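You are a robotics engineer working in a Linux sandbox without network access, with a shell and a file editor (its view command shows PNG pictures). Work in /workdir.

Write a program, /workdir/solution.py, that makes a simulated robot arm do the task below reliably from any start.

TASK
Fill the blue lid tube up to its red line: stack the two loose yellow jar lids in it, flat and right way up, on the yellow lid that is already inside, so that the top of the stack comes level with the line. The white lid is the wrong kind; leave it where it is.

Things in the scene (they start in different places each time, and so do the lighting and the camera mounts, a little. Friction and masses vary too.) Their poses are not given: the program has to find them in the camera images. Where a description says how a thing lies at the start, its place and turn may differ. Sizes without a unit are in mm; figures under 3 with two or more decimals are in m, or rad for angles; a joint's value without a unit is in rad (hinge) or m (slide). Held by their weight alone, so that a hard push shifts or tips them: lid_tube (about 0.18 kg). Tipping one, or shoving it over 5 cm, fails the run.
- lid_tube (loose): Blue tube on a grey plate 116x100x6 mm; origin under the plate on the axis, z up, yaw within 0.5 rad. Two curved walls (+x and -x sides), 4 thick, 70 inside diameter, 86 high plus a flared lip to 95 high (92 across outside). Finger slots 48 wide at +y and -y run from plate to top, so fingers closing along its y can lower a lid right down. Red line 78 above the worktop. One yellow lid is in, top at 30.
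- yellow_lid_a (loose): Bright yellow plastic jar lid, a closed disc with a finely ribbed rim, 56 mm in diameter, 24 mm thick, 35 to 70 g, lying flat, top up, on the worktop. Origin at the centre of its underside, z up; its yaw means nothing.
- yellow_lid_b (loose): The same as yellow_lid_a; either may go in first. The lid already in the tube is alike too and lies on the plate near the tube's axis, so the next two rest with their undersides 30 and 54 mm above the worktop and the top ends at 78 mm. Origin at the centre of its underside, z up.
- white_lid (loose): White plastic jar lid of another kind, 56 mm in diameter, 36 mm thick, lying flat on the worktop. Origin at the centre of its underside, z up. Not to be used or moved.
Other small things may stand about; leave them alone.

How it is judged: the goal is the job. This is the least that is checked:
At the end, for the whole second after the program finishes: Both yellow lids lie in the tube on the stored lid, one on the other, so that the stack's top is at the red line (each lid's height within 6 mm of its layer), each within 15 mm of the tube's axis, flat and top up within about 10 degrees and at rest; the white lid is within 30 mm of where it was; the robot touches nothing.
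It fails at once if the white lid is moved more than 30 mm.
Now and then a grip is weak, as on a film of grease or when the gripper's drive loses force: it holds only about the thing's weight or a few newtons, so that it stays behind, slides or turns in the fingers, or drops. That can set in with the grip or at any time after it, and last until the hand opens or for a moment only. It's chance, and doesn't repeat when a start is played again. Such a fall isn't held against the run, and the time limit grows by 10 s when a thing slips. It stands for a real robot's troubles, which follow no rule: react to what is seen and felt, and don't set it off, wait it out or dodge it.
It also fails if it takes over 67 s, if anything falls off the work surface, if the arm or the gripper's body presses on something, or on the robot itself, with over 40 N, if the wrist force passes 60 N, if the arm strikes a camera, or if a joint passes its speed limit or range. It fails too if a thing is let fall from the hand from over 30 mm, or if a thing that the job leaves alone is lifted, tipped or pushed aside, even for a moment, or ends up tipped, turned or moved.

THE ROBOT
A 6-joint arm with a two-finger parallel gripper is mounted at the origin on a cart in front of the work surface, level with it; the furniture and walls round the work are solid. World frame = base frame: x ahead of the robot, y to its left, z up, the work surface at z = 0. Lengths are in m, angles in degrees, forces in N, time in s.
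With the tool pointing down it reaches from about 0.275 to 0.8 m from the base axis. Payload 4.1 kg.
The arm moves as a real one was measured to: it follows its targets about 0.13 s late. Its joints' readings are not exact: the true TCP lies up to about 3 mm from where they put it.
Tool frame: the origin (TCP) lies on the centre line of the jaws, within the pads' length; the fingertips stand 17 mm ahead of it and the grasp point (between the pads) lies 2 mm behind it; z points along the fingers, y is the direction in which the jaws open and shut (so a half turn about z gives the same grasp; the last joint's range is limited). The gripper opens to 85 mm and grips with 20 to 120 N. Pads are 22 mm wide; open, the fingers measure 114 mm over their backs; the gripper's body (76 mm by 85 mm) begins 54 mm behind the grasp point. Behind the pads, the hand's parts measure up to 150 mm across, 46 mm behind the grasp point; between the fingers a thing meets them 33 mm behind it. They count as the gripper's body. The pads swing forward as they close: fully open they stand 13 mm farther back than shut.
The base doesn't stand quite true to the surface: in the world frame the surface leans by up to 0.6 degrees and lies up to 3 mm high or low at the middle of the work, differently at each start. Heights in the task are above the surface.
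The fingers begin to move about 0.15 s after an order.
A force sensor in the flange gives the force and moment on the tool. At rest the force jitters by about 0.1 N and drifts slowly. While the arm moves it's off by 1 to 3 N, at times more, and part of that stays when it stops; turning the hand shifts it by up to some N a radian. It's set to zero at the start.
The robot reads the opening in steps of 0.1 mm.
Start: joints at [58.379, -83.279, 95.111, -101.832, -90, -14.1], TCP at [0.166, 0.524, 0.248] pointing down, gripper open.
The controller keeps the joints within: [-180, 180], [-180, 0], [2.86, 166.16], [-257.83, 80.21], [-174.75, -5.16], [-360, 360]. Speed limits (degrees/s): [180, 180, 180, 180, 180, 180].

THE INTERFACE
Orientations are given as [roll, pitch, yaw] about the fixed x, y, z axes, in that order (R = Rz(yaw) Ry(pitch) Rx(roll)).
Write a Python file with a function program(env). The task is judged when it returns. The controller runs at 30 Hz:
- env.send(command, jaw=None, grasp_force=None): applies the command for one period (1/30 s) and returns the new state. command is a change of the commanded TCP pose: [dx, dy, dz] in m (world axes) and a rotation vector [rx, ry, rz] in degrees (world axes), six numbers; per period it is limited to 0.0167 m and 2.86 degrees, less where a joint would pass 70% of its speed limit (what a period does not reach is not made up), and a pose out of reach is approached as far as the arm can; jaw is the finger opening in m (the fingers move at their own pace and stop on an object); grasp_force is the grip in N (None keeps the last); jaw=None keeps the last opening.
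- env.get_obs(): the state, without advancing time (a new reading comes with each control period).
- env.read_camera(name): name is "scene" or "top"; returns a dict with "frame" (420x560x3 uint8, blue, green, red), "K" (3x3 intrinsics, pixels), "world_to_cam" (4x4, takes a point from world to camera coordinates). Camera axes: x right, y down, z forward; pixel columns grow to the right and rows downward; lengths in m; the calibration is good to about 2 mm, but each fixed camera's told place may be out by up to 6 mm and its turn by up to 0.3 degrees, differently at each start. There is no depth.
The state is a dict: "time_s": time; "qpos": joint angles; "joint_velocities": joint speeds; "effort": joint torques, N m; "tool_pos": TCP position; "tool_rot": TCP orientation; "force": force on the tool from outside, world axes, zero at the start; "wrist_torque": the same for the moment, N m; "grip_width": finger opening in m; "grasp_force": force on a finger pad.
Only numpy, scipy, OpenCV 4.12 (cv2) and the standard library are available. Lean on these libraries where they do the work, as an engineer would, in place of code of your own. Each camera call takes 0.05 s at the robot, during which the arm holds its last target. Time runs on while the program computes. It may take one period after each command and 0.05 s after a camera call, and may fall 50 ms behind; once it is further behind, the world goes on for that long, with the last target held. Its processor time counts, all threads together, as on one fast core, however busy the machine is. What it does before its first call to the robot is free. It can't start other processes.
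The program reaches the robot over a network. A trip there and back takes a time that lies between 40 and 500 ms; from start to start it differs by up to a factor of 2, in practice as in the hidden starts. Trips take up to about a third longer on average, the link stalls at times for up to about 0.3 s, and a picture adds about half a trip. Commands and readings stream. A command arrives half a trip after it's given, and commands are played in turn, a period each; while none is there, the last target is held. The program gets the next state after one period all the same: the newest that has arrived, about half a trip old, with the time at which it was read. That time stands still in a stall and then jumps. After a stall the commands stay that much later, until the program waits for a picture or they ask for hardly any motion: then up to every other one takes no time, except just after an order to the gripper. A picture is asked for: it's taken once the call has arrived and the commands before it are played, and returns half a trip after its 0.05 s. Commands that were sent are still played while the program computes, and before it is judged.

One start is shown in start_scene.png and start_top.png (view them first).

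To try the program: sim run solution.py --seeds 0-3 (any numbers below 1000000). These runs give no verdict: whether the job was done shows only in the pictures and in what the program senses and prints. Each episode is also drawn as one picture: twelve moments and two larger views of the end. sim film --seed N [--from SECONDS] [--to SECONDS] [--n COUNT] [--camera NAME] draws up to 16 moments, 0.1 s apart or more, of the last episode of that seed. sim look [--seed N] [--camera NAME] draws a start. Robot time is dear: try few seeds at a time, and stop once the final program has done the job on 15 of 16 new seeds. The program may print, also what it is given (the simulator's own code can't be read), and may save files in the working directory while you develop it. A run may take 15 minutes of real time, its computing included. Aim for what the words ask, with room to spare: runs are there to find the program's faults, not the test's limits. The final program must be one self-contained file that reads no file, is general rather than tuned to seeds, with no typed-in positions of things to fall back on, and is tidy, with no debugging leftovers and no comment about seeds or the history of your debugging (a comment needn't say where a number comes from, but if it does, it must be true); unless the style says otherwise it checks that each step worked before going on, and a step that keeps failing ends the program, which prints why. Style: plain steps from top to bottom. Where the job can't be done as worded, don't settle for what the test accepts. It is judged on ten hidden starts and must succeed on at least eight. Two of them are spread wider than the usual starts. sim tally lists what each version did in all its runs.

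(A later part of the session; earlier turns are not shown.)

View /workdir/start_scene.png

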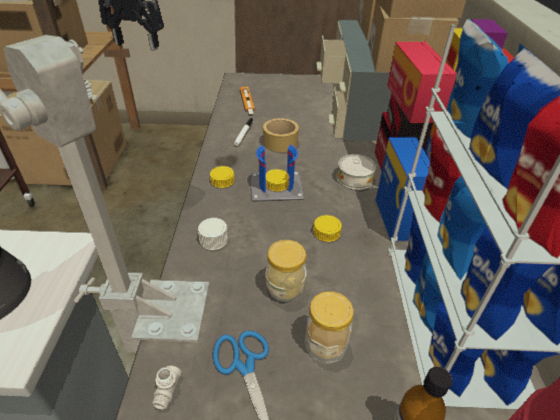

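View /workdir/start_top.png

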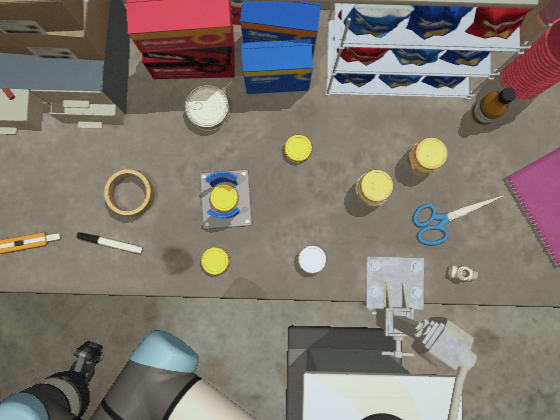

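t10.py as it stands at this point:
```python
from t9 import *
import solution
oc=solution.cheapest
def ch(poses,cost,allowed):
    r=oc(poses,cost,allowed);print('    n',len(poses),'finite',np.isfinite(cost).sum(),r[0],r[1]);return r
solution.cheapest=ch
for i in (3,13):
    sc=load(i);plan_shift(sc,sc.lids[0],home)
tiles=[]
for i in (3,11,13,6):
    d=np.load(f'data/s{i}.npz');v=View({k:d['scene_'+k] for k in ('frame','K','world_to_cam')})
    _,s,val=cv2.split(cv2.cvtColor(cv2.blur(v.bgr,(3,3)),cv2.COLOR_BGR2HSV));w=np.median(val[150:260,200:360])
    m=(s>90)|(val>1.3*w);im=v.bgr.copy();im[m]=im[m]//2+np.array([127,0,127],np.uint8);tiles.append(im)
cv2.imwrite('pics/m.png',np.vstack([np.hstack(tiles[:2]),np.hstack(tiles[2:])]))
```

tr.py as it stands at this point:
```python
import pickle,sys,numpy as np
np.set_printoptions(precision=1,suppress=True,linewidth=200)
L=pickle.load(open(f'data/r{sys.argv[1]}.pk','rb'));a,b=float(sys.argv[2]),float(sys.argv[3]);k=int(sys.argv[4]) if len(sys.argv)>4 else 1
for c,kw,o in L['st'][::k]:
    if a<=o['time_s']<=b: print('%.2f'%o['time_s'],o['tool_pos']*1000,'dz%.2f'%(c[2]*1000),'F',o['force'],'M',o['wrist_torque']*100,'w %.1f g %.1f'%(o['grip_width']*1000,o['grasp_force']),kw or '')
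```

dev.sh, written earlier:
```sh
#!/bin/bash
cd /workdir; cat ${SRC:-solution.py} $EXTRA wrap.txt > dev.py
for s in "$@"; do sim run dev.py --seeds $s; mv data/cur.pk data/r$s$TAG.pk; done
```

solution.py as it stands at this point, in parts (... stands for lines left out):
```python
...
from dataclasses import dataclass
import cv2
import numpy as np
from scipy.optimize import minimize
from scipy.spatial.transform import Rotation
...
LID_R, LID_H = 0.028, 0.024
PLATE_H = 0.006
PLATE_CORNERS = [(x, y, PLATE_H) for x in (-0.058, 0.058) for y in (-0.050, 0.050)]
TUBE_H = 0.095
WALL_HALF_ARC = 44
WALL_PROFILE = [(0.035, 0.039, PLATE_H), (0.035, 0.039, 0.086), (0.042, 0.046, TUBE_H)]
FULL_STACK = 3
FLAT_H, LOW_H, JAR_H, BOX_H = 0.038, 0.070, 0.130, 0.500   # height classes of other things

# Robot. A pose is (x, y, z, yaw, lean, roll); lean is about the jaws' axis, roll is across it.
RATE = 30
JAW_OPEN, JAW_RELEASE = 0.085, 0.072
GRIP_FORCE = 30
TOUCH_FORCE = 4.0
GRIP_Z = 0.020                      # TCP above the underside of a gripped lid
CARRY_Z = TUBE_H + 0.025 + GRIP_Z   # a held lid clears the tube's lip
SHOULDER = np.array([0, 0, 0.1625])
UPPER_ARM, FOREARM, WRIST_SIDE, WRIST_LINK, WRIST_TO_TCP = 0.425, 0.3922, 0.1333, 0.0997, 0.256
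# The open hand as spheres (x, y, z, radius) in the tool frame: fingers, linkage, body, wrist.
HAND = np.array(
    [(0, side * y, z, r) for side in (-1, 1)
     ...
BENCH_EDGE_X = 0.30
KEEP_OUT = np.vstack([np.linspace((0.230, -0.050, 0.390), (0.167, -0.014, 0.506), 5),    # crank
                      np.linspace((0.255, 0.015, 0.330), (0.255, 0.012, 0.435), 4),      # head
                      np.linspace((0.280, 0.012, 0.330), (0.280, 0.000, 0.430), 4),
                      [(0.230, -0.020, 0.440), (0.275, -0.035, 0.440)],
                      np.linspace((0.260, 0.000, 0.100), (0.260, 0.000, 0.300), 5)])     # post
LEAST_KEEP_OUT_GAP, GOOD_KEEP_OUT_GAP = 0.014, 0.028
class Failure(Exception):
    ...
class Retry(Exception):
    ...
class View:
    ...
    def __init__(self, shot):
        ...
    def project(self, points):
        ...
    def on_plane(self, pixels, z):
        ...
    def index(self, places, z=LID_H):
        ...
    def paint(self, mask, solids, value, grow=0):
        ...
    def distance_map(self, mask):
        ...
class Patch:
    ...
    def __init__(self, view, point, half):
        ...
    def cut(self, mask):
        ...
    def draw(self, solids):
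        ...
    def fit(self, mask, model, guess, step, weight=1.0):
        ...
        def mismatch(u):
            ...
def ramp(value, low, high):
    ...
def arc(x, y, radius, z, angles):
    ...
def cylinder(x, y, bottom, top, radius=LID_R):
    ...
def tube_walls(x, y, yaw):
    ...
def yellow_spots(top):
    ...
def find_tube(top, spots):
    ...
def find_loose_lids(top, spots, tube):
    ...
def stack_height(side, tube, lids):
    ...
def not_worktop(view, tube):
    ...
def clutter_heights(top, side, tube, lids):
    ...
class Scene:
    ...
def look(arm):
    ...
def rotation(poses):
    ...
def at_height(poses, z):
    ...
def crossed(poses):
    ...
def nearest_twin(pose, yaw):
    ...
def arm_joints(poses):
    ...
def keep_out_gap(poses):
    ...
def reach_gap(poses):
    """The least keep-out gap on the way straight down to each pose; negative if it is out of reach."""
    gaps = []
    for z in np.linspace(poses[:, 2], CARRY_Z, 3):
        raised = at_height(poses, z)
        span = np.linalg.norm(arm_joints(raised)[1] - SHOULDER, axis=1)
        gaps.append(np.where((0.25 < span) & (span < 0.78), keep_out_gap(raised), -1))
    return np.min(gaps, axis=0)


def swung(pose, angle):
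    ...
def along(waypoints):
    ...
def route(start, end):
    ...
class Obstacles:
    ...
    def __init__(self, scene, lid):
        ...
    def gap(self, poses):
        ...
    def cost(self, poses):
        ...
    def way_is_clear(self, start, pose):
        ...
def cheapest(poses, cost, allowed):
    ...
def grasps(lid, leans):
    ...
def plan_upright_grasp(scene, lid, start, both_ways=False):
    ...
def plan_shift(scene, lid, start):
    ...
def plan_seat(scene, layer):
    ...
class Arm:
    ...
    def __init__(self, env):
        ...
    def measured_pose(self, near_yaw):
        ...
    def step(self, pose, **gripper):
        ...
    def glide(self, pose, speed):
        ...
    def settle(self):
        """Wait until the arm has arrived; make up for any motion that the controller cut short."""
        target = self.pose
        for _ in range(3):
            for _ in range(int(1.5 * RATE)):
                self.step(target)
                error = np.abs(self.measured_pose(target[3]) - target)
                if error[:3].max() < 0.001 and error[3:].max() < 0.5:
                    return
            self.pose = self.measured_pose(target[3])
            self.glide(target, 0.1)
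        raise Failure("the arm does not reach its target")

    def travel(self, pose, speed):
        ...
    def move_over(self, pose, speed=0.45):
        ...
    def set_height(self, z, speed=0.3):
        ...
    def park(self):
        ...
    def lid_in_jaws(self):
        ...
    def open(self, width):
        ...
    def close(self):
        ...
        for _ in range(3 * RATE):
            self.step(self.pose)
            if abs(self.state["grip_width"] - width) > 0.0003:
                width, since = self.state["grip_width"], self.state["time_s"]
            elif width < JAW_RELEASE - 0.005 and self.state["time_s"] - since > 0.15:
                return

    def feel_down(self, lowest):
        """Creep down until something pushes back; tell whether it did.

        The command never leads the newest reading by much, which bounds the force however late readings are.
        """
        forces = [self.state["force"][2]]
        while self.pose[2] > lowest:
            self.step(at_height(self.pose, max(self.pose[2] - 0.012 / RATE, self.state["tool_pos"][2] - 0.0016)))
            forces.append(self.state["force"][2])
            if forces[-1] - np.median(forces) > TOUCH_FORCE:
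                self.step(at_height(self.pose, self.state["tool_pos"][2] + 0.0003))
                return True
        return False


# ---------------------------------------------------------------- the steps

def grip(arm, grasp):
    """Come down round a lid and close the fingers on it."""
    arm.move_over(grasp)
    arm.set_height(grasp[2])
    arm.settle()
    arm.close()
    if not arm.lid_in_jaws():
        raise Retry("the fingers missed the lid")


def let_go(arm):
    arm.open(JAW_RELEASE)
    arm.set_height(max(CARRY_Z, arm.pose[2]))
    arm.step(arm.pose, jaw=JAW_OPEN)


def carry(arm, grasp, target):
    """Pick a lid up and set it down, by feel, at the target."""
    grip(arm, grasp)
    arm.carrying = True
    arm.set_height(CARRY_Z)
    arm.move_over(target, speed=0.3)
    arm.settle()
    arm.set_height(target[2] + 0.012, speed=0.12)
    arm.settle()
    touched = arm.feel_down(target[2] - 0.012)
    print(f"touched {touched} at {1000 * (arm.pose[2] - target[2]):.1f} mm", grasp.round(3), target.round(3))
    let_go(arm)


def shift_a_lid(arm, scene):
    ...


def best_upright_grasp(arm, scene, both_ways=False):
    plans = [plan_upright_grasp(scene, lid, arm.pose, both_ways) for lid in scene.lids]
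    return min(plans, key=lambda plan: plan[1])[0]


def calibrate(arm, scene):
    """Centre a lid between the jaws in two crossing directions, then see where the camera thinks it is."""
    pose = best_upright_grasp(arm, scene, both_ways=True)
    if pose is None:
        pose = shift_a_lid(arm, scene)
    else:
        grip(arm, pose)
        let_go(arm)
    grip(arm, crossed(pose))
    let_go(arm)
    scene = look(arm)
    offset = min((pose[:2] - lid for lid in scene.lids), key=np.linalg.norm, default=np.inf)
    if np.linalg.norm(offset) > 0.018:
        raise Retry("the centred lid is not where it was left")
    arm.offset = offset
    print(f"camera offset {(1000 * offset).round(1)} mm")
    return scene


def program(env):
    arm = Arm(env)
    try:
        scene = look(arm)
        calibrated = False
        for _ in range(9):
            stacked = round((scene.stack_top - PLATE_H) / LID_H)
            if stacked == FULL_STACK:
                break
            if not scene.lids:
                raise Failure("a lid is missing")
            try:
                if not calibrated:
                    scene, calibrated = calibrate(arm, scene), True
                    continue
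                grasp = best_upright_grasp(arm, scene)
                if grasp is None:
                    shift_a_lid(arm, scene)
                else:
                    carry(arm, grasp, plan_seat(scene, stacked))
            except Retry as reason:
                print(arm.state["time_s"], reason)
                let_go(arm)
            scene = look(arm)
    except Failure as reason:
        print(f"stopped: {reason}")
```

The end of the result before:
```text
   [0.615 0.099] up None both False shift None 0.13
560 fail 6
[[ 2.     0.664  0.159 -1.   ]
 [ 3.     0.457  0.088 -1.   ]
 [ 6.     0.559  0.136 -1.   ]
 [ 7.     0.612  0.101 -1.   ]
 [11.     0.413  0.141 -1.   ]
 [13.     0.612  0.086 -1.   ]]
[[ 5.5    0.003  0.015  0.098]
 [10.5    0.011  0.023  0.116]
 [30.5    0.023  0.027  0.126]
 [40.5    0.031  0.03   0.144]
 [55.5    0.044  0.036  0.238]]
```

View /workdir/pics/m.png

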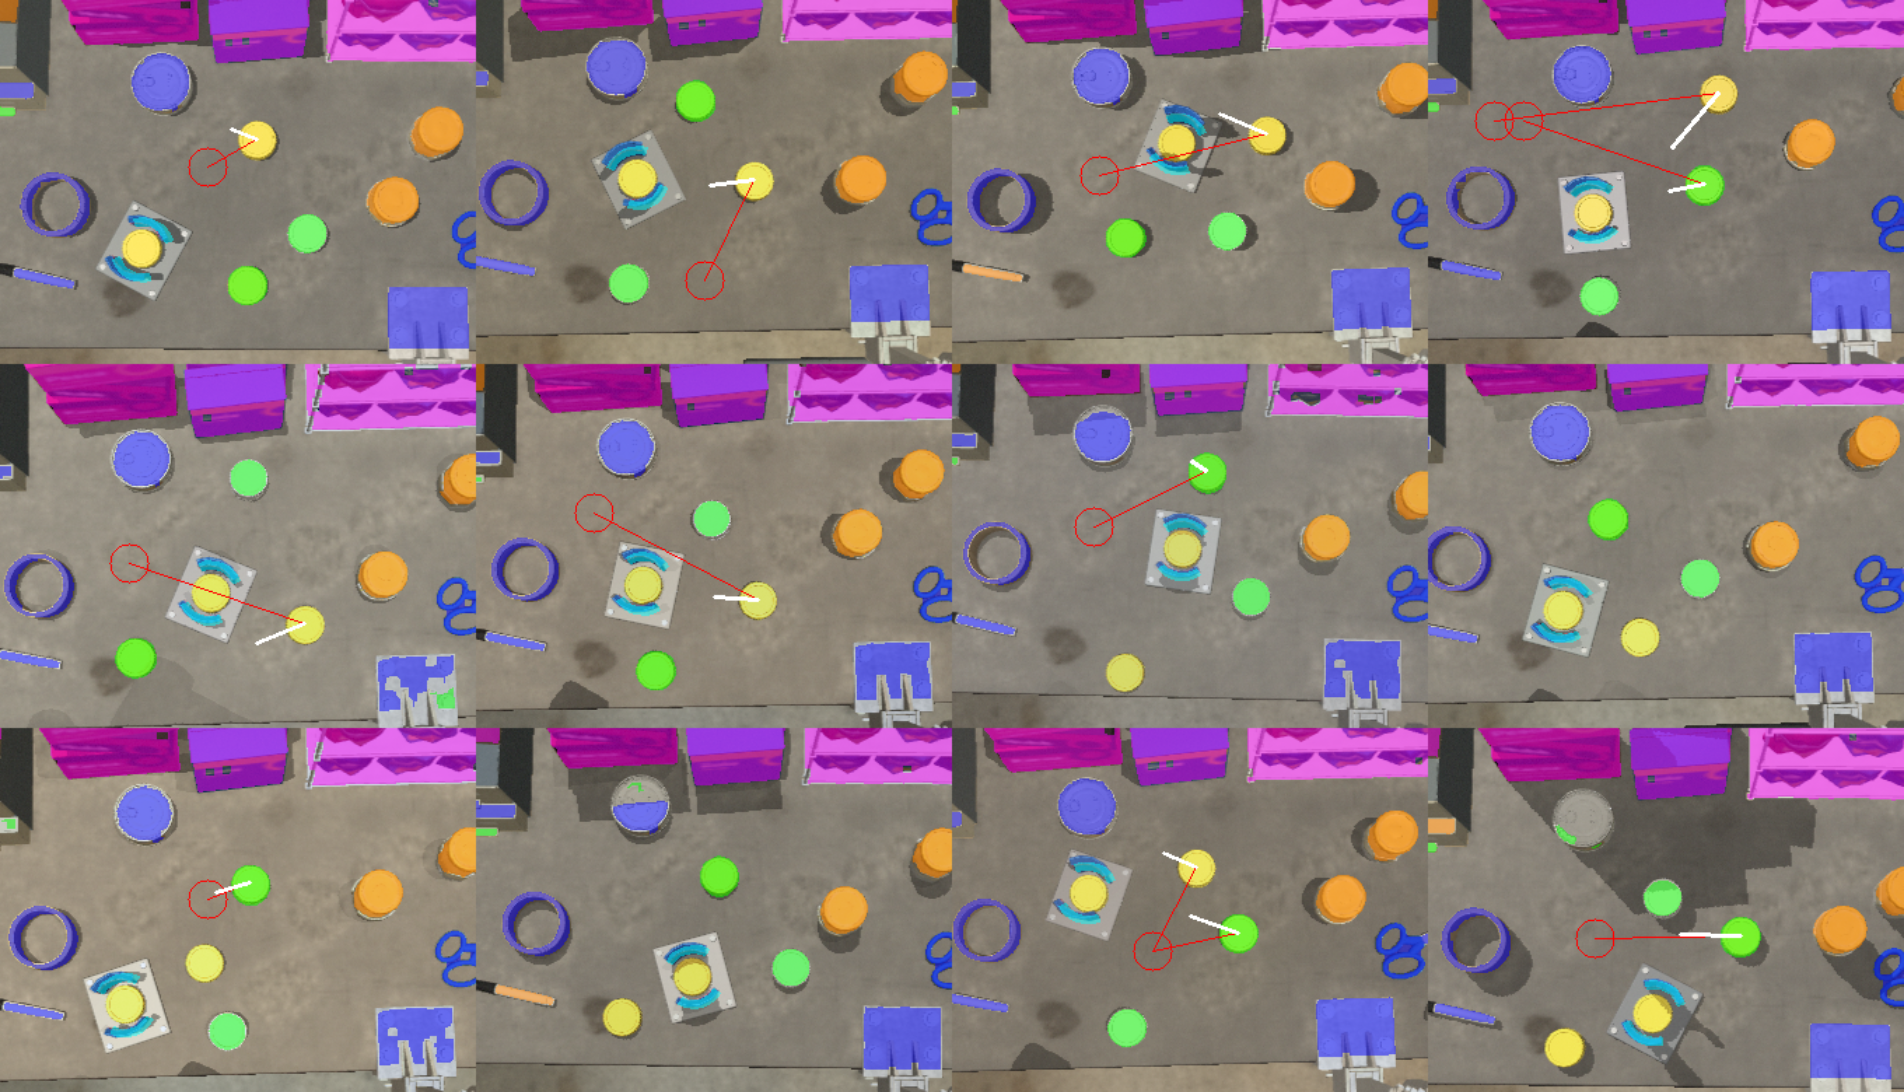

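```bash
cd /workdir; python3 - <<'E'
s=open('solution.py').read()
a="""        gaps.append(np.where((0.25 < span) & (span < 0.78), keep_out_gap(raised), -1))"""
b="""        radius = np.linalg.norm((raised[:, :3] - WRIST_TO_TCP * rotation(raised).apply([0, 0, 1]))[:, :2], axis=1)
        gaps.append(np.where((0.25 < span) & (span < 0.78) & (radius < 0.78), keep_out_gap(raised), -1))"""
assert a in s
open('solution.py','w').write(s.replace(a,b))
E
./dev.sh 2 3; python3 t10.py
```

```text
seed 2: ran (45.61 s, 0.7 s of it while the program computed)
  peaks (forces smoothed over 0.04 s; joint_speed as a share of its limit): {'wrist_N': 11.38, 'joint_speed': 0.45}
  printed:
    0.2 s: tube at [  0.5828   0.2609 -23.4126], stack top at 30 mm, loose lids at [[0.5924, 0.1274], [0.4464, 0.3424]]
    10.2 s: tube at [  0.5827   0.2612 -23.7761], stack top at 30 mm, loose lids at [[0.5925, 0.1275], [0.4533, 0.3427]]
    camera offset [-7.  -0.3] mm
    touched True at 0.2 mm [4.53e-01 3.43e-01 2.00e-02 1.55e+02 0.00e+00 0.00e+00] [  0.583   0.262   0.051 -23.776   0.     -2.   ]
    21.1 s: tube at [  0.5826   0.2608 -23.8651], stack top at 52 mm, loose lids at [[0.5926, 0.1275]]
    touched True at 1.4 mm [5.93e-01 1.27e-01 2.40e-02 1.20e+02 4.00e+01 0.00e+00] [4.63e-01 3.01e-01 2.40e-02 1.20e+02 4.00e+01 0.00e+00]
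    33.3 s: tube at [  0.5828   0.261  -23.4448], stack top at 52 mm, loose lids at [[0.4618, 0.3009]]
    touched True at 0.4 mm [4.62e-01 3.01e-01 2.00e-02 1.50e+02 0.00e+00 0.00e+00] [  0.583   0.261   0.075 -23.445   0.     -2.   ]
    43.7 s: tube at [  0.5827   0.2609 -23.9836], stack top at 76 mm, loose lids at []
seed 2 drawn, picture: /workdir/pics/film_24_2.png
1 run
seed 3: stopped at 14.27 s: the force at the wrist passed 60 N (14.27 s, 0.24 s of it while the program computed)
  peaks (forces smoothed over 0.04 s; joint_speed as a share of its limit): {'wrist_N': 60.95, 'joint_speed': 0.45}
  printed:
    0.2 s: tube at [0.478  0.3512 5.0579], stack top at 28 mm, loose lids at [[0.6519, 0.1644], [0.5157, 0.1874]]
    touched True at 9.8 mm [5.16e-01 1.87e-01 2.30e-02 1.00e+02 2.00e+01 0.00e+00] [6.13e-01 4.51e-01 2.30e-02 1.90e+02 2.00e+01 0.00e+00]
seed 3 drawn, picture: /workdir/pics/film_25_3.png
1 run
0.0 s: tube at [0.478 0.351 5.058], stack top at 28 mm, loose lids at [[0.6517, 0.1644], [0.5157, 0.1874]]
    n 828 finite 57 [  0.652   0.164   0.024 140.     45.      0.   ] 0.4803415082786314
    n 1575 finite 0 None inf
0.0 s: tube at [  0.517   0.339 -13.997], stack top at 30 mm, loose lids at [[0.6146, 0.0988], [0.3757, 0.2934]]
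    n 828 finite 41 [ 0.615  0.099  0.024 95.    45.     0.   ] 0.48640538345829837
    n 1188 finite 0 None inf
```

View /workdir/pics/film_25_3.png

```bash
cd /workdir; python3 tr.py 3 3 14.3 3 | cut -c1-130
```

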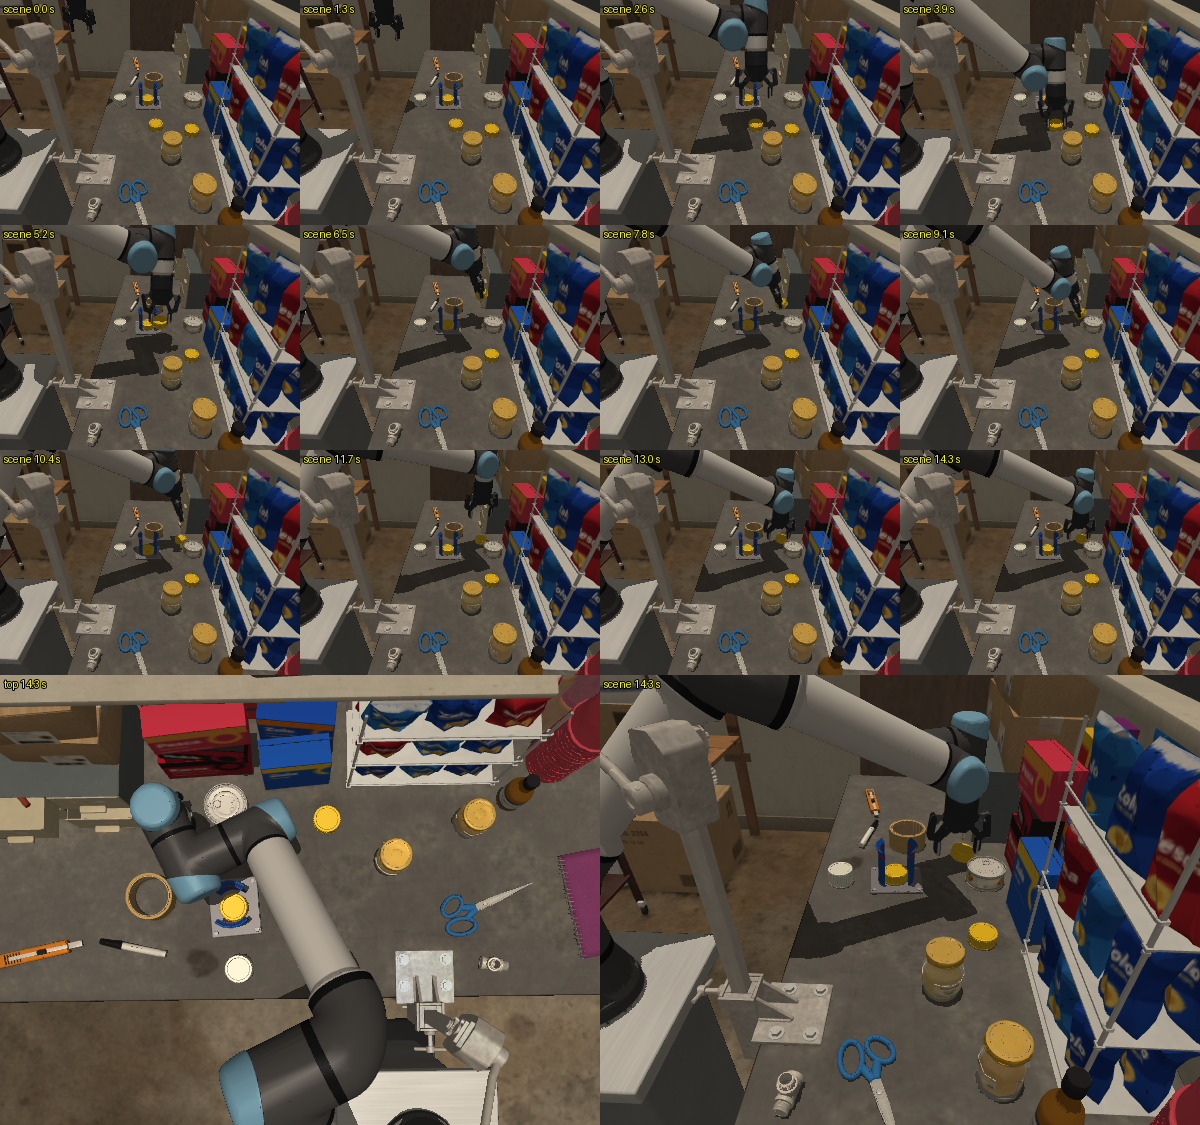

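```text
3.02 [516.1 187.6  83.3] dz-6.53 F [-0.8 -1.2 -0.4] M [53.7  9.1  1.9] w 85.4 g 0.0 
3.13 [515.9 187.5  54.6] dz-2.37 F [-1.5 -0.1 -1.7] M [56.5 10.8  1. ] w 85.4 g 0.0 
3.23 [515.6 187.4  34.7] dz0.00 F [-0.8 -1.  -2.3] M [61.1 11.6  0.6] w 85.4 g 0.0 
3.33 [515.5 187.4  25.7] dz0.00 F [-0.4 -1.1 -1.5] M [58.2 11.2  0.6] w 85.4 g 0.0 
3.43 [515.5 187.4  23.6] dz0.00 F [-1.2 -0.4 -0.8] M [54.8 11.2  1. ] w 85.4 g 0.0 {'jaw': 0.0, 'grasp_force': 30}
3.53 [515.6 187.4  23.2] dz0.00 F [-0.5 -0.6 -0.7] M [53.9 10.8  0.5] w 85.4 g 0.0 
3.62 [515.7 187.4  23.2] dz0.00 F [-0.7 -0.4 -1.1] M [54.1  9.3  0.8] w 84.8 g 0.0 
3.73 [515.7 187.4  23.2] dz0.00 F [-0.8 -0.1 -0.6] M [53.8 12.2  0.1] w 72.1 g 0.0 
3.83 [515.7 187.4  23.2] dz0.00 F [-0.7 -0.5 -0.8] M [54.1 11.2  0.7] w 56.5 g 0.0 
3.92 [515.9 187.5  23.5] dz0.00 F [-1.4  0.6  3.2] M [37.  27.4 -3.6] w 54.6 g 31.0 
4.03 [515.9 187.5  23.5] dz0.00 F [-1.7  0.2  3.1] M [36.1 27.7 -3.7] w 54.6 g 31.0 
4.12 [515.9 187.5  23.5] dz3.87 F [-1.8  0.5  3.3] M [37.2 26.5 -3.3] w 54.6 g 31.0 
4.23 [515.5 187.4  24.9] dz7.61 F [-0.2 -0.  -3.2] M [64.9 13.3  0.9] w 54.6 g 31.7 
4.33 [515.3 187.3  35. ] dz9.51 F [-1.5 -2.5 -4.6] M [64.4 13.3 -0.8] w 54.6 g 31.7 
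4.43 [515.6 187.4  55.4] dz9.12 F [-1.2 -0.3 -2.2] M [62.9 12.1  0.4] w 54.6 g 31.7 
4.53 [515.9 187.5  82. ] dz6.53 F [-1.9  0.8 -3.7] M [58.8 11.4  0.2] w 54.6 g 31.7 
4.63 [516.1 187.6 108.4] dz2.37 F [-2.   0.7 -1.4] M [55.2 10.4  1.1] w 54.6 g 31.7 
4.72 [516.1 187.6 127.1] dz0.00 F [-0.2  0.6 -1.2] M [53.1 10.   0.4] w 54.6 g 31.7 
4.83 [516.  187.7 137.2] dz0.00 F [-1.2  0.9 -1.1] M [53.7 13.7  0.1] w 54.6 g 31.7 
4.92 [516.3 189.1 139.5] dz0.00 F [-0.4 -0.8 -3.2] M [52.7 13.1 -0.5] w 54.6 g 31.7 
5.03 [517.8 193.4 139.8] dz0.00 F [ 0.5 -1.1 -2.5] M [53.3 11.6 -0.5] w 54.6 g 31.7 
5.12 [520.5 200.8 139.9] dz0.00 F [ 0.  -1.4 -2. ] M [49.6  9.4 -0.5] w 54.6 g 31.7 
5.23 [524.8 212.2 139.9] dz0.00 F [-1.  -2.8 -1.1] M [45.7  5.   1.1] w 54.6 g 31.7 
5.33 [529.8 225.6 139.9] dz0.00 F [ 0.2 -0.2 -1.7] M [39.5  0.   0.6] w 54.6 g 31.7 
5.42 [535.1 239.9 139.9] dz0.00 F [-0.5 -0.2 -0.8] M [34.1 -3.9  1.2] w 54.6 g 31.7 
5.53 [542.2 259.  139.8] dz0.00 F [-0.5 -0.4 -1.8] M [24.3 -6.3  1.1] w 54.6 g 31.7 
5.63 [549.4 278.2 139.8] dz0.00 F [ 0.2 -1.3 -1.1] M [13.9 -6.3  0.1] w 54.6 g 31.7 
5.73 [556.9 298.5 139.8] dz0.00 F [-0.9 -0.9  0.7] M [ 6.  -5.3 -0.4] w 54.6 g 31.7 
5.83 [564.7 319.3 139.8] dz0.00 F [-0.  -1.6 -2. ] M [-4.   0.1 -0.4] w 54.6 g 31.7 
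5.93 [572.4 340.1 139.8] dz0.00 F [ 0.6  0.5 -0.1] M [-9.7  4.2 -1.1] w 54.6 g 31.7 
6.03 [579.9 360.4 139.8] dz0.00 F [-0.7 -2.  -0.9] M [-14.8  14.4  -1.5] w 54.6 g 31.7 
6.12 [586.4 378.1 139.8] dz0.00 F [ 0.4 -3.7 -2.1] M [-16.1  23.7  -1.9] w 54.6 g 31.7 
6.22 [593.  395.9 139.8] dz0.00 F [-1.7 -1.4 -1.8] M [-17.7  32.1  -2. ] w 54.6 g 31.7 
6.33 [598.7 411.9 139.8] dz0.00 F [-1.2 -1.1 -1.2] M [-16.1  40.6  -1.1] w 54.6 g 31.7 
6.43 [604.  426.5 139.8] dz0.00 F [ 0.5 -1.8 -2. ] M [-12.5  48.7  -1.5] w 54.6 g 31.7 
6.53 [607.8 437.2 139.7] dz0.00 F [-1.3 -1.  -0.4] M [-9.7 53.3 -0.2] w 54.6 g 31.7 
6.62 [610.4 444.4 139.8] dz0.00 F [ 0.2  0.2 -0.6] M [-7.4 58.1  1. ] w 54.6 g 31.7 
6.72 [612.  449.1 139.8] dz0.00 F [ 0.6 -0.7 -1.6] M [-6.5 60.3  1.2] w 54.6 g 31.8 
6.83 [612.7 450.8 139.8] dz-0.15 F [-1.1 -1.7 -1.2] M [-10.3  63.1  -1.4] w 54.6 g 31.8 
6.93 [612.9 451.1 139.8] dz-1.01 F [-0.3 -1.6 -1.1] M [-12.   63.7  -2. ] w 54.6 g 31.8 
7.03 [613.  451.2 139.2] dz-1.83 F [-0.4 -2.4 -0.9] M [-12.1  60.5  -2.1] w 54.6 g 31.8 
7.12 [613.  451.2 136.8] dz-2.56 F [ 0.5 -2.  -1.8] M [-13.   61.2  -2.2] w 54.6 g 31.8 
7.22 [613.  451.2 131.9] dz-3.15 F [ 1.5 -1.1 -0.8] M [-12.3  58.8  -1.4] w 54.6 g 31.8 
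7.32 [613.  451.2 125.5] dz-3.59 F [-0.6 -1.5 -0.6] M [-11.9  61.   -1.7] w 54.6 g 31.8 
7.43 [613.  451.2 115.4] dz-3.85 F [ 0.4 -1.5 -2.5] M [-13.2  65.9  -2.6] w 54.6 g 31.8 
7.53 [613.  451.2 109.9] dz-3.92 F [ 1.7 -1.9  0.1] M [-11.   56.   -2.6] w 54.6 g 31.8 
7.62 [613.1 451.2 102.3] dz-3.79 F [ 0.7 -1.  -0.8] M [-10.6  59.8  -2.2] w 54.6 g 31.8 
7.73 [613.  451.2  90.2] dz-3.46 F [ 0.4 -2.5 -0.4] M [-12.6  61.6  -2.6] w 54.6 g 31.8 
7.83 [613.  451.2  78.7] dz-2.97 F [ 0.8 -2.6 -0.7] M [-12.9  62.1  -2.2] w 54.6 g 31.8 
7.93 [613.  451.2  67.5] dz-2.33 F [-0.6 -0.8  0.5] M [-11.8  61.1  -2.1] w 54.6 g 31.8 
8.03 [613.  451.2  57.4] dz-1.57 F [ 0.  -2.3 -0.5] M [-11.5  61.4  -1.7] w 54.6 g 31.8 
8.13 [613.  451.1  48.7] dz-0.73 F [-0.5 -3.  -1.1] M [-12.2  63.3  -1.9] w 54.6 g 31.8 
8.23 [612.9 451.1  42. ] dz0.00 F [-0.2 -1.  -0.8] M [-12.8  63.7  -2.5] w 54.6 g 31.8 
8.33 [612.9 451.1  37.6] dz0.00 F [ 0.6 -2.  -1.1] M [-12.8  63.1  -3.4] w 54.6 g 31.8 
8.43 [612.9 451.1  35.6] dz-0.40 F [ 0.3 -2.4 -0.8] M [-13.1  62.3  -2.2] w 54.6 g 31.8 
8.53 [613.  451.1  35.1] dz-0.40 F [-0.  -1.6 -1.1] M [-12.3  61.9  -1.1] w 54.6 g 31.8 
8.62 [613.  451.2  34.6] dz-0.22 F [ 0.2 -1.  -1.1] M [-11.5  61.2  -1.7] w 54.6 g 31.8 
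8.72 [613.  451.1  33.7] dz-0.31 F [ 0.3 -1.  -0.8] M [-12.1  61.8  -0.7] w 54.6 g 31.8 
8.83 [613.1 451.2  33.1] dz-0.18 F [-0.3 -1.2  1.4] M [-12.3  44.5  -2.5] w 54.6 g 31.8 
8.93 [613.3 451.2  32.7] dz-0.10 F [ 0.3 -1.5  3.9] M [-17.3  18.1  -4.1] w 54.6 g 32.1 
9.03 [613.5 451.3  32.4] dz0.00 F [ 0.4 -1.5  5.5] M [-22.   -0.2  -8. ] w 54.6 g 32.2 
9.12 [613.3 451.2  32.7] dz0.00 F [ 0.  -2.   1.8] M [-20.6  46.7  -5.3] w 54.6 g 32.0 
9.23 [613.1 451.2  32.9] dz0.00 F [-0.3 -1.6 -0.3] M [-11.7  57.   -2.2] w 59.3 g 0.0 
9.32 [613.  451.2  33. ] dz0.00 F [-0.5 -1.4  0.1] M [-12.   55.6  -1.2] w 71.3 g 0.0 
9.43 [613.  451.2  33. ] dz3.94 F [-0.4 -1.2 -0.1] M [-11.6  55.1  -2.3] w 71.9 g 0.0 
9.53 [612.9 451.1  33.9] dz7.64 F [-0.1 -1.8 -0.7] M [-12.6  59.5  -1.3] w 71.9 g 0.0 
9.62 [612.8 451.   42.3] dz9.29 F [-0.1 -1.5 -1.6] M [-12.7  62.9  -2.9] w 71.9 g 0.0 
9.73 [612.9 451.1  63.2] dz8.45 F [ 0.2 -2.6 -1.2] M [-10.9  60.7  -2.7] w 71.9 g 0.0 
9.83 [613.2 451.3  89.1] dz5.35 F [-0.4 -2.  -0.6] M [-9.2 56.2 -0.9] w 71.9 g 0.0 
9.93 [613.4 451.4 112.3] dz0.81 F [ 1.9 -2.1  1.6] M [-10.4  50.3  -2.3] w 71.9 g 0.0 
10.03 [613.4 451.4 130.9] dz0.00 F [-0.2 -0.2 -0.3] M [-10.6  49.5  -1.6] w 71.9 g 0.0 
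10.13 [613.2 451.3 138.7] dz0.00 F [-0.4 -1.8  0.5] M [-11.   53.4  -2.8] w 71.9 g 0.0 
10.23 [613.1 451.2 139.8] dz0.00 F [ 0.  -2.9 -1. ] M [-12.3  56.5  -2.2] w 81.0 g 0.0 
10.33 [613.  451.1 139.9] dz0.00 F [-0.4 -2.2 -0.9] M [-9.6 55.7 -1.4] w 85.0 g 0.0 
10.43 [613.  451.1 139.9] dz0.00 F [-1.4 -2.2 -1.4] M [-7.2 55.2 -1.8] w 85.0 g 0.0 
10.53 [613.  451.2 139.9] dz0.00 F [-0.3 -1.3 -1.2] M [-3.  52.3 -1.3] w 85.0 g 0.0 
10.63 [613.  451.2 139.9] dz0.00 F [-0.9 -2.3 -1.9] M [ 1.3 49.6 -3.4] w 85.0 g 0.0 
10.73 [613.  451.3 139.8] dz0.00 F [ 1.2 -1.7 -2.1] M [ 6.6 45.2 -1.6] w 85.0 g 0.0 
10.83 [613.1 451.3 139.9] dz0.00 F [-1.4 -0.6 -0.8] M [11.  40.  -1.6] w 85.0 g 0.0 
10.93 [613.1 451.3 139.9] dz0.00 F [-0.  -2.3 -0.1] M [14.  33.3 -1.7] w 85.0 g 0.0 
11.03 [613.1 451.3 139.9] dz0.00 F [-1.1 -2.2 -1.2] M [15.1 28.1 -1.9] w 85.0 g 0.0 
11.08 [613.1 451.3 140. ] dz0.00 F [-0.  -1.  -2.3] M [15.4 23.5 -0.6] w 85.0 g 0.0 
11.23 [613.3 451.2 140. ] dz0.00 F [-0.8 -2.5 -0.2] M [11.6 11.8 -1.8] w 85.0 g 0.0 
11.32 [613.  451.2 139.9] dz0.00 F [-1.1 -2.  -1.9] M [16.  15.2 -0.5] w 85.0 g 0.0 
11.43 [613.  451.2 139.9] dz0.00 F [-0.9 -1.8 -0.9] M [11.3  9.7 -1.1] w 85.0 g 0.0 
11.53 [613.1 451.2 139.9] dz0.00 F [-1.8 -1.6 -0.5] M [ 6.3  6.6 -1.6] w 85.0 g 0.0 
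11.62 [613.1 451.2 140. ] dz0.00 F [-0.8 -1.6 -1.5] M [ 6.1  4.3 -1.6] w 85.0 g 0.0 
11.72 [613.1 451.1 140. ] dz0.00 F [-1.2 -2.  -1.1] M [ 1.7  3.6 -0.9] w 85.0 g 0.0 
11.82 [613.1 451.1 140. ] dz-0.82 F [-1.1 -2.5 -1.8] M [-0.4  1.2 -1.7] w 85.0 g 0.0 
11.93 [613.1 451.1 140. ] dz-5.42 F [ 0.3 -1.6 -1. ] M [-1.7  1.7 -1.3] w 85.0 g 0.0 
12.03 [613.1 451.1 139.7] dz-8.72 F [-1.3 -2.3 -0.6] M [-1.7  2.4 -1.3] w 85.0 g 0.0 
12.13 [613.3 451.3 133.7] dz-9.91 F [-0.2 -1.8  1.4] M [-1.   2.  -1.1] w 85.0 g 0.0 
12.23 [613.4 451.4 116.8] dz-8.72 F [-0.9 -3.4  1.6] M [-3.8 -0.  -0.4] w 85.0 g 0.0 
12.32 [613.5 451.4  93.6] dz-5.42 F [-0.3 -1.9  1.1] M [-2.6  0.6 -0.4] w 85.0 g 0.0 
12.43 [613.3 451.3  63.2] dz-0.82 F [-1.6 -1.4 -1.8] M [-1.6  2.4 -0.4] w 85.0 g 0.0 
12.53 [613.  451.2  39. ] dz0.00 F [-1.2 -3.4 -0.7] M [-2.4  1.7 -0.2] w 85.0 g 0.0 
12.62 [613.8 451.2  26.8] dz0.00 F [ -2.2 -10.1  33. ] M [-138.7 -123.9  -28.5] w 85.0 g 16.3 
12.72 [616.2 451.5  26. ] dz0.00 F [ 1.1 -9.7 38.5] M [-151.  -244.8  -38.3] w 85.1 g 19.5 
12.83 [616.7 451.5  25.8] dz0.00 F [ 1.2 -9.8 38.9] M [-148.9 -262.5  -39.2] w 85.1 g 19.5 
12.93 [616.7 451.5  25.8] dz0.00 F [ 1.6 -9.2 38.5] M [-147.2 -265.5  -39. ] w 85.1 g 19.5 
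12.99 [616.7 451.5  25.8] dz0.00 F [ 1.4 -9.3 38.4] M [-148.2 -266.3  -38.6] w 85.1 g 19.5 
13.13 [616.8 451.5  25.8] dz0.00 F [ 1.5 -9.5 38.7] M [-148.  -266.6  -39.3] w 85.1 g 19.5 
13.22 [616.7 451.5  25.8] dz0.00 F [ 1.4 -9.2 38.7] M [-148.1 -266.3  -39.4] w 85.1 g 19.5 
13.32 [616.8 451.5  25.8] dz0.00 F [ 1.3 -8.9 38.6] M [-148.2 -266.8  -39.4] w 85.1 g 19.5 
13.43 [616.7 451.5  25.8] dz0.00 F [ 1.  -9.2 38.6] M [-146.8 -267.3  -39. ] w 85.1 g 19.5 
13.53 [616.7 451.5  25.8] dz0.00 F [ 1.5 -9.3 38.4] M [-147.5 -267.3  -38.7] w 85.1 g 19.5 
13.63 [616.8 451.5  25.8] dz0.00 F [ 1.5 -8.9 38.4] M [-148.  -266.7  -39. ] w 85.1 g 19.5 
13.73 [616.8 451.5  25.8] dz0.00 F [ 1.3 -9.4 38.9] M [-147.5 -266.7  -39.4] w 85.1 g 19.5 
13.83 [616.7 451.5  25.8] dz0.00 F [ 1.5 -9.1 38.6] M [-147.5 -266.3  -39.3] w 85.1 g 19.5 
13.93 [616.7 451.5  25.8] dz0.00 F [ 1.6 -9.1 38.2] M [-147.5 -266.9  -38.8] w 85.1 g 19.5 
14.03 [616.8 451.5  25.8] dz-1.17 F [ 1.3 -9.7 38.5] M [-146.5 -266.9  -39.1] w 85.1 g 19.5 
14.13 [616.6 451.6  25.6] dz-0.81 F [ 1.9 -9.9 43.7] M [-159.  -311.   -43.1] w 85.1 g 22.2 
14.22 [616.4 451.6  25. ] dz0.00 F [  5.2 -12.2  58.6] M [-195.6 -444.7  -55.3] w 85.1 g 29.5
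```

```bash
cd /workdir; sim film --seed 3 --from 3.8 --to 11.3 --n 16 --camera scene
```

```text
picture: /workdir/pics/part_0_3.png
```

View /workdir/pics/part_0_3.png

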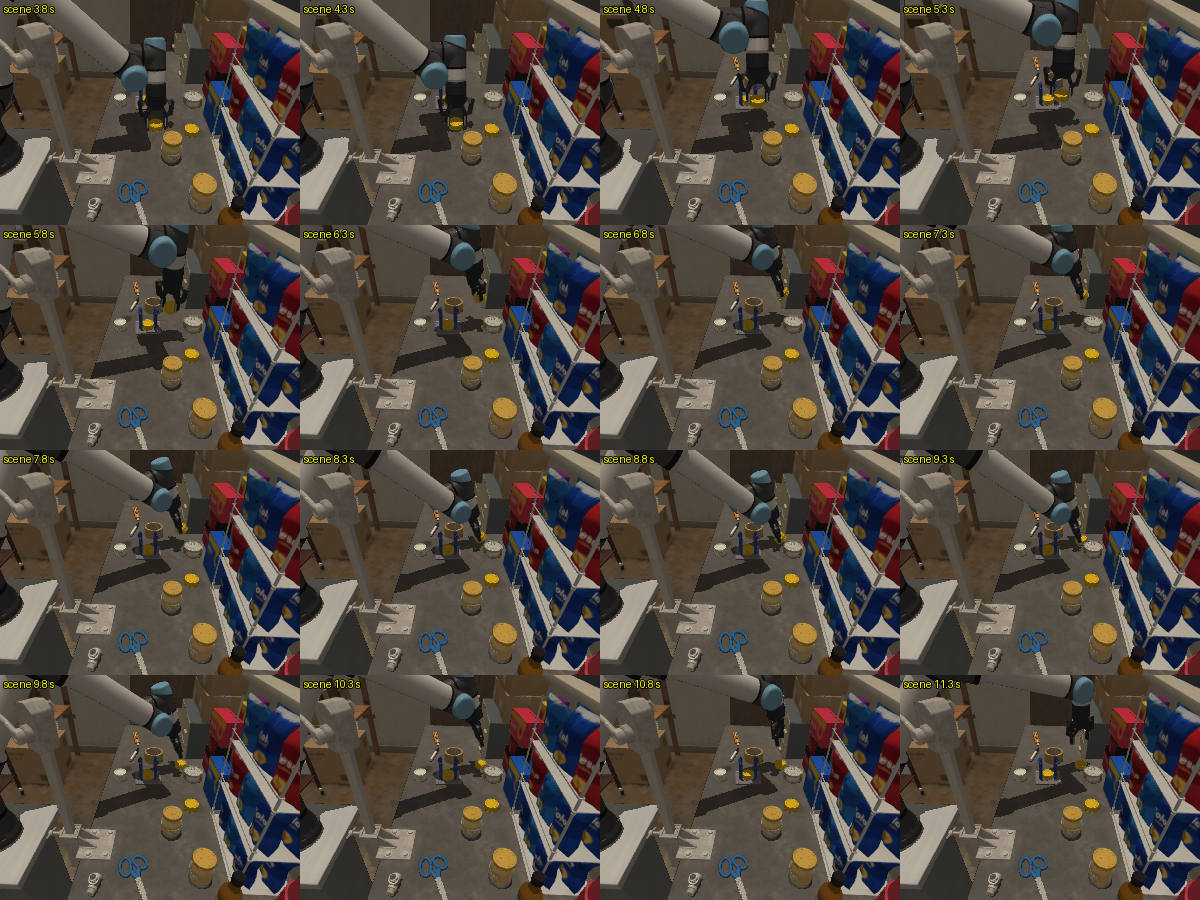

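```bash
cd /workdir; python3 - <<'E'
s=open('solution.py').read()
def rep(a,b):
    global s
    assert s.count(a)==1,(a,s.count(a)); s=s.replace(a,b)
def between(a,b,new):
    global s
    i=s.index(a);j=s.index(b,i);s=s[:i]+new+s[j:]
between("    def feel_down","# ---------------------------------------------------------------- the steps",'''    def feel_down(self, lowest, lead):
        """Creep down until something pushes back; tell whether it did.

        The command is never more than lead below the newest reading, which bounds the force however late that is.
        """
        forces = [self.state["force"][2]]
        for _ in range(10 * RATE):
            z = self.state["tool_pos"][2]
            if z < lowest + 0.001:
                break
            self.step(at_height(self.pose, max(self.pose[2] - lead / 3, z - lead, lowest)))
            forces.append(self.state["force"][2])
            if forces[-1] - np.median(forces) > TOUCH_FORCE:
                self.step(at_height(self.pose, self.state["tool_pos"][2] + 0.0003))
                return True
        return False


''')
rep('''    arm.set_height(grasp[2])
    arm.settle()
''','''    arm.set_height(grasp[2] + 0.012)
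    arm.settle()
    if arm.feel_down(grasp[2], lead=0.003):
        raise Retry("a finger met something on the way down")
''')
rep("arm.feel_down(target[2] - 0.012)","arm.feel_down(target[2] - 0.012, lead=0.0016)")
rep('''def let_go(arm):
    arm.open(JAW_RELEASE)''','''def let_go(arm):
    arm.open(max(JAW_RELEASE, arm.state["grip_width"]))''')
rep('''            for _ in range(int(1.5 * RATE)):
                self.step(target)
''','''            for _ in range(int(1.5 * RATE)):
                self.step(target)
                if self.state["force"][2] > BLOCKED_FORCE:
                    self.step(self.measured_pose(target[3]))
                    raise Retry("the hand came down on something")
''')
rep("TOUCH_FORCE = 4.0","TOUCH_FORCE, BLOCKED_FORCE = 4.0, 15.0")
between("def calibrate","def program",'''def learn_offset(arm, scene, pose):
    """The jaws left a lid centred at this pose, so where it is seen tells the camera's error along them."""
    error = min((pose[:2] - lid for lid in scene.lids), key=np.linalg.norm, default=np.inf)
    if np.linalg.norm(error) > 0.03:
        raise Retry("the lid is not where it was left")
    jaws = rotation(pose).apply([0, 1, 0])[:2]
    arm.offset = arm.offset + (error @ jaws) * jaws


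def calibrate(arm, scene):
    """Centre a lid between the jaws in two crossing directions, and see where the camera then puts it."""
    arm.offset = np.zeros(2)
    pose = best_upright_grasp(arm, scene, both_ways=True)
    if pose is None:
        pose = shift_a_lid(arm, scene)
        scene = look(arm)
        learn_offset(arm, scene, pose)
        pose[:2] = min(scene.lids, key=lambda lid: np.linalg.norm(lid - pose[:2]))
        pinches = [crossed(pose)]
    else:
        pinches = [pose, crossed(pose)]
    for pinch in pinches:
        grip(arm, pinch)
        let_go(arm)
    scene = look(arm)
    for pinch in pinches:
        learn_offset(arm, scene, pinch)
    print(f"camera offset {(1000 * arm.offset).round(1)} mm")
    return scene


''')
open('solution.py','w').write(s)
E
cat > hover.txt <<'E'

_fd = Arm.feel_down
def fd(self, lowest, lead):
    if self.carrying: self.env.read_camera("scene")
    return _fd(self, lowest, lead)
Arm.feel_down = fd
E
EXTRA=hover.txt ./dev.sh 3
```

```text
seed 3: ran (42.46 s, 1.0 s of it while the program computed)
  peaks (forces smoothed over 0.04 s; joint_speed as a share of its limit): {'wrist_N': 12.14, 'joint_speed': 0.45}
  printed:
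    0.2 s: tube at [0.478  0.3512 5.0579], stack top at 28 mm, loose lids at [[0.6519, 0.1644], [0.5157, 0.1874]]
    touched True at 9.8 mm [5.16e-01 1.87e-01 2.30e-02 1.00e+02 2.00e+01 0.00e+00] [6.13e-01 4.51e-01 2.30e-02 1.90e+02 2.00e+01 0.00e+00]
    12.9 s: tube at [0.478  0.3512 5.0579], stack top at 28 mm, loose lids at [[0.6517, 0.1644], [0.6324, 0.4578]]
    20.4 s: tube at [0.4781 0.3516 5.065 ], stack top at 28 mm, loose lids at [[0.6516, 0.1644], [0.6329, 0.4578]]
    camera offset [ 0.  -3.2] mm
    25.425 the lid slipped out of the fingers
    28.4 s: tube at [0.478  0.3512 5.0579], stack top at 28 mm, loose lids at [[0.6517, 0.1644], [0.6284, 0.4541]]
    touched True at -1.6 mm [6.28e-01 4.54e-01 2.00e-02 1.45e+02 0.00e+00 0.00e+00] [0.478 0.351 0.05  5.058 0.    0.   ]
    40.5 s: tube at [0.4751 0.3484 4.0508], stack top at 46 mm, loose lids at [[0.6517, 0.1643]]
    stopped: no loose lid can be reached safely
seed 3 drawn, picture: /workdir/pics/film_26_3.png
1 run
```

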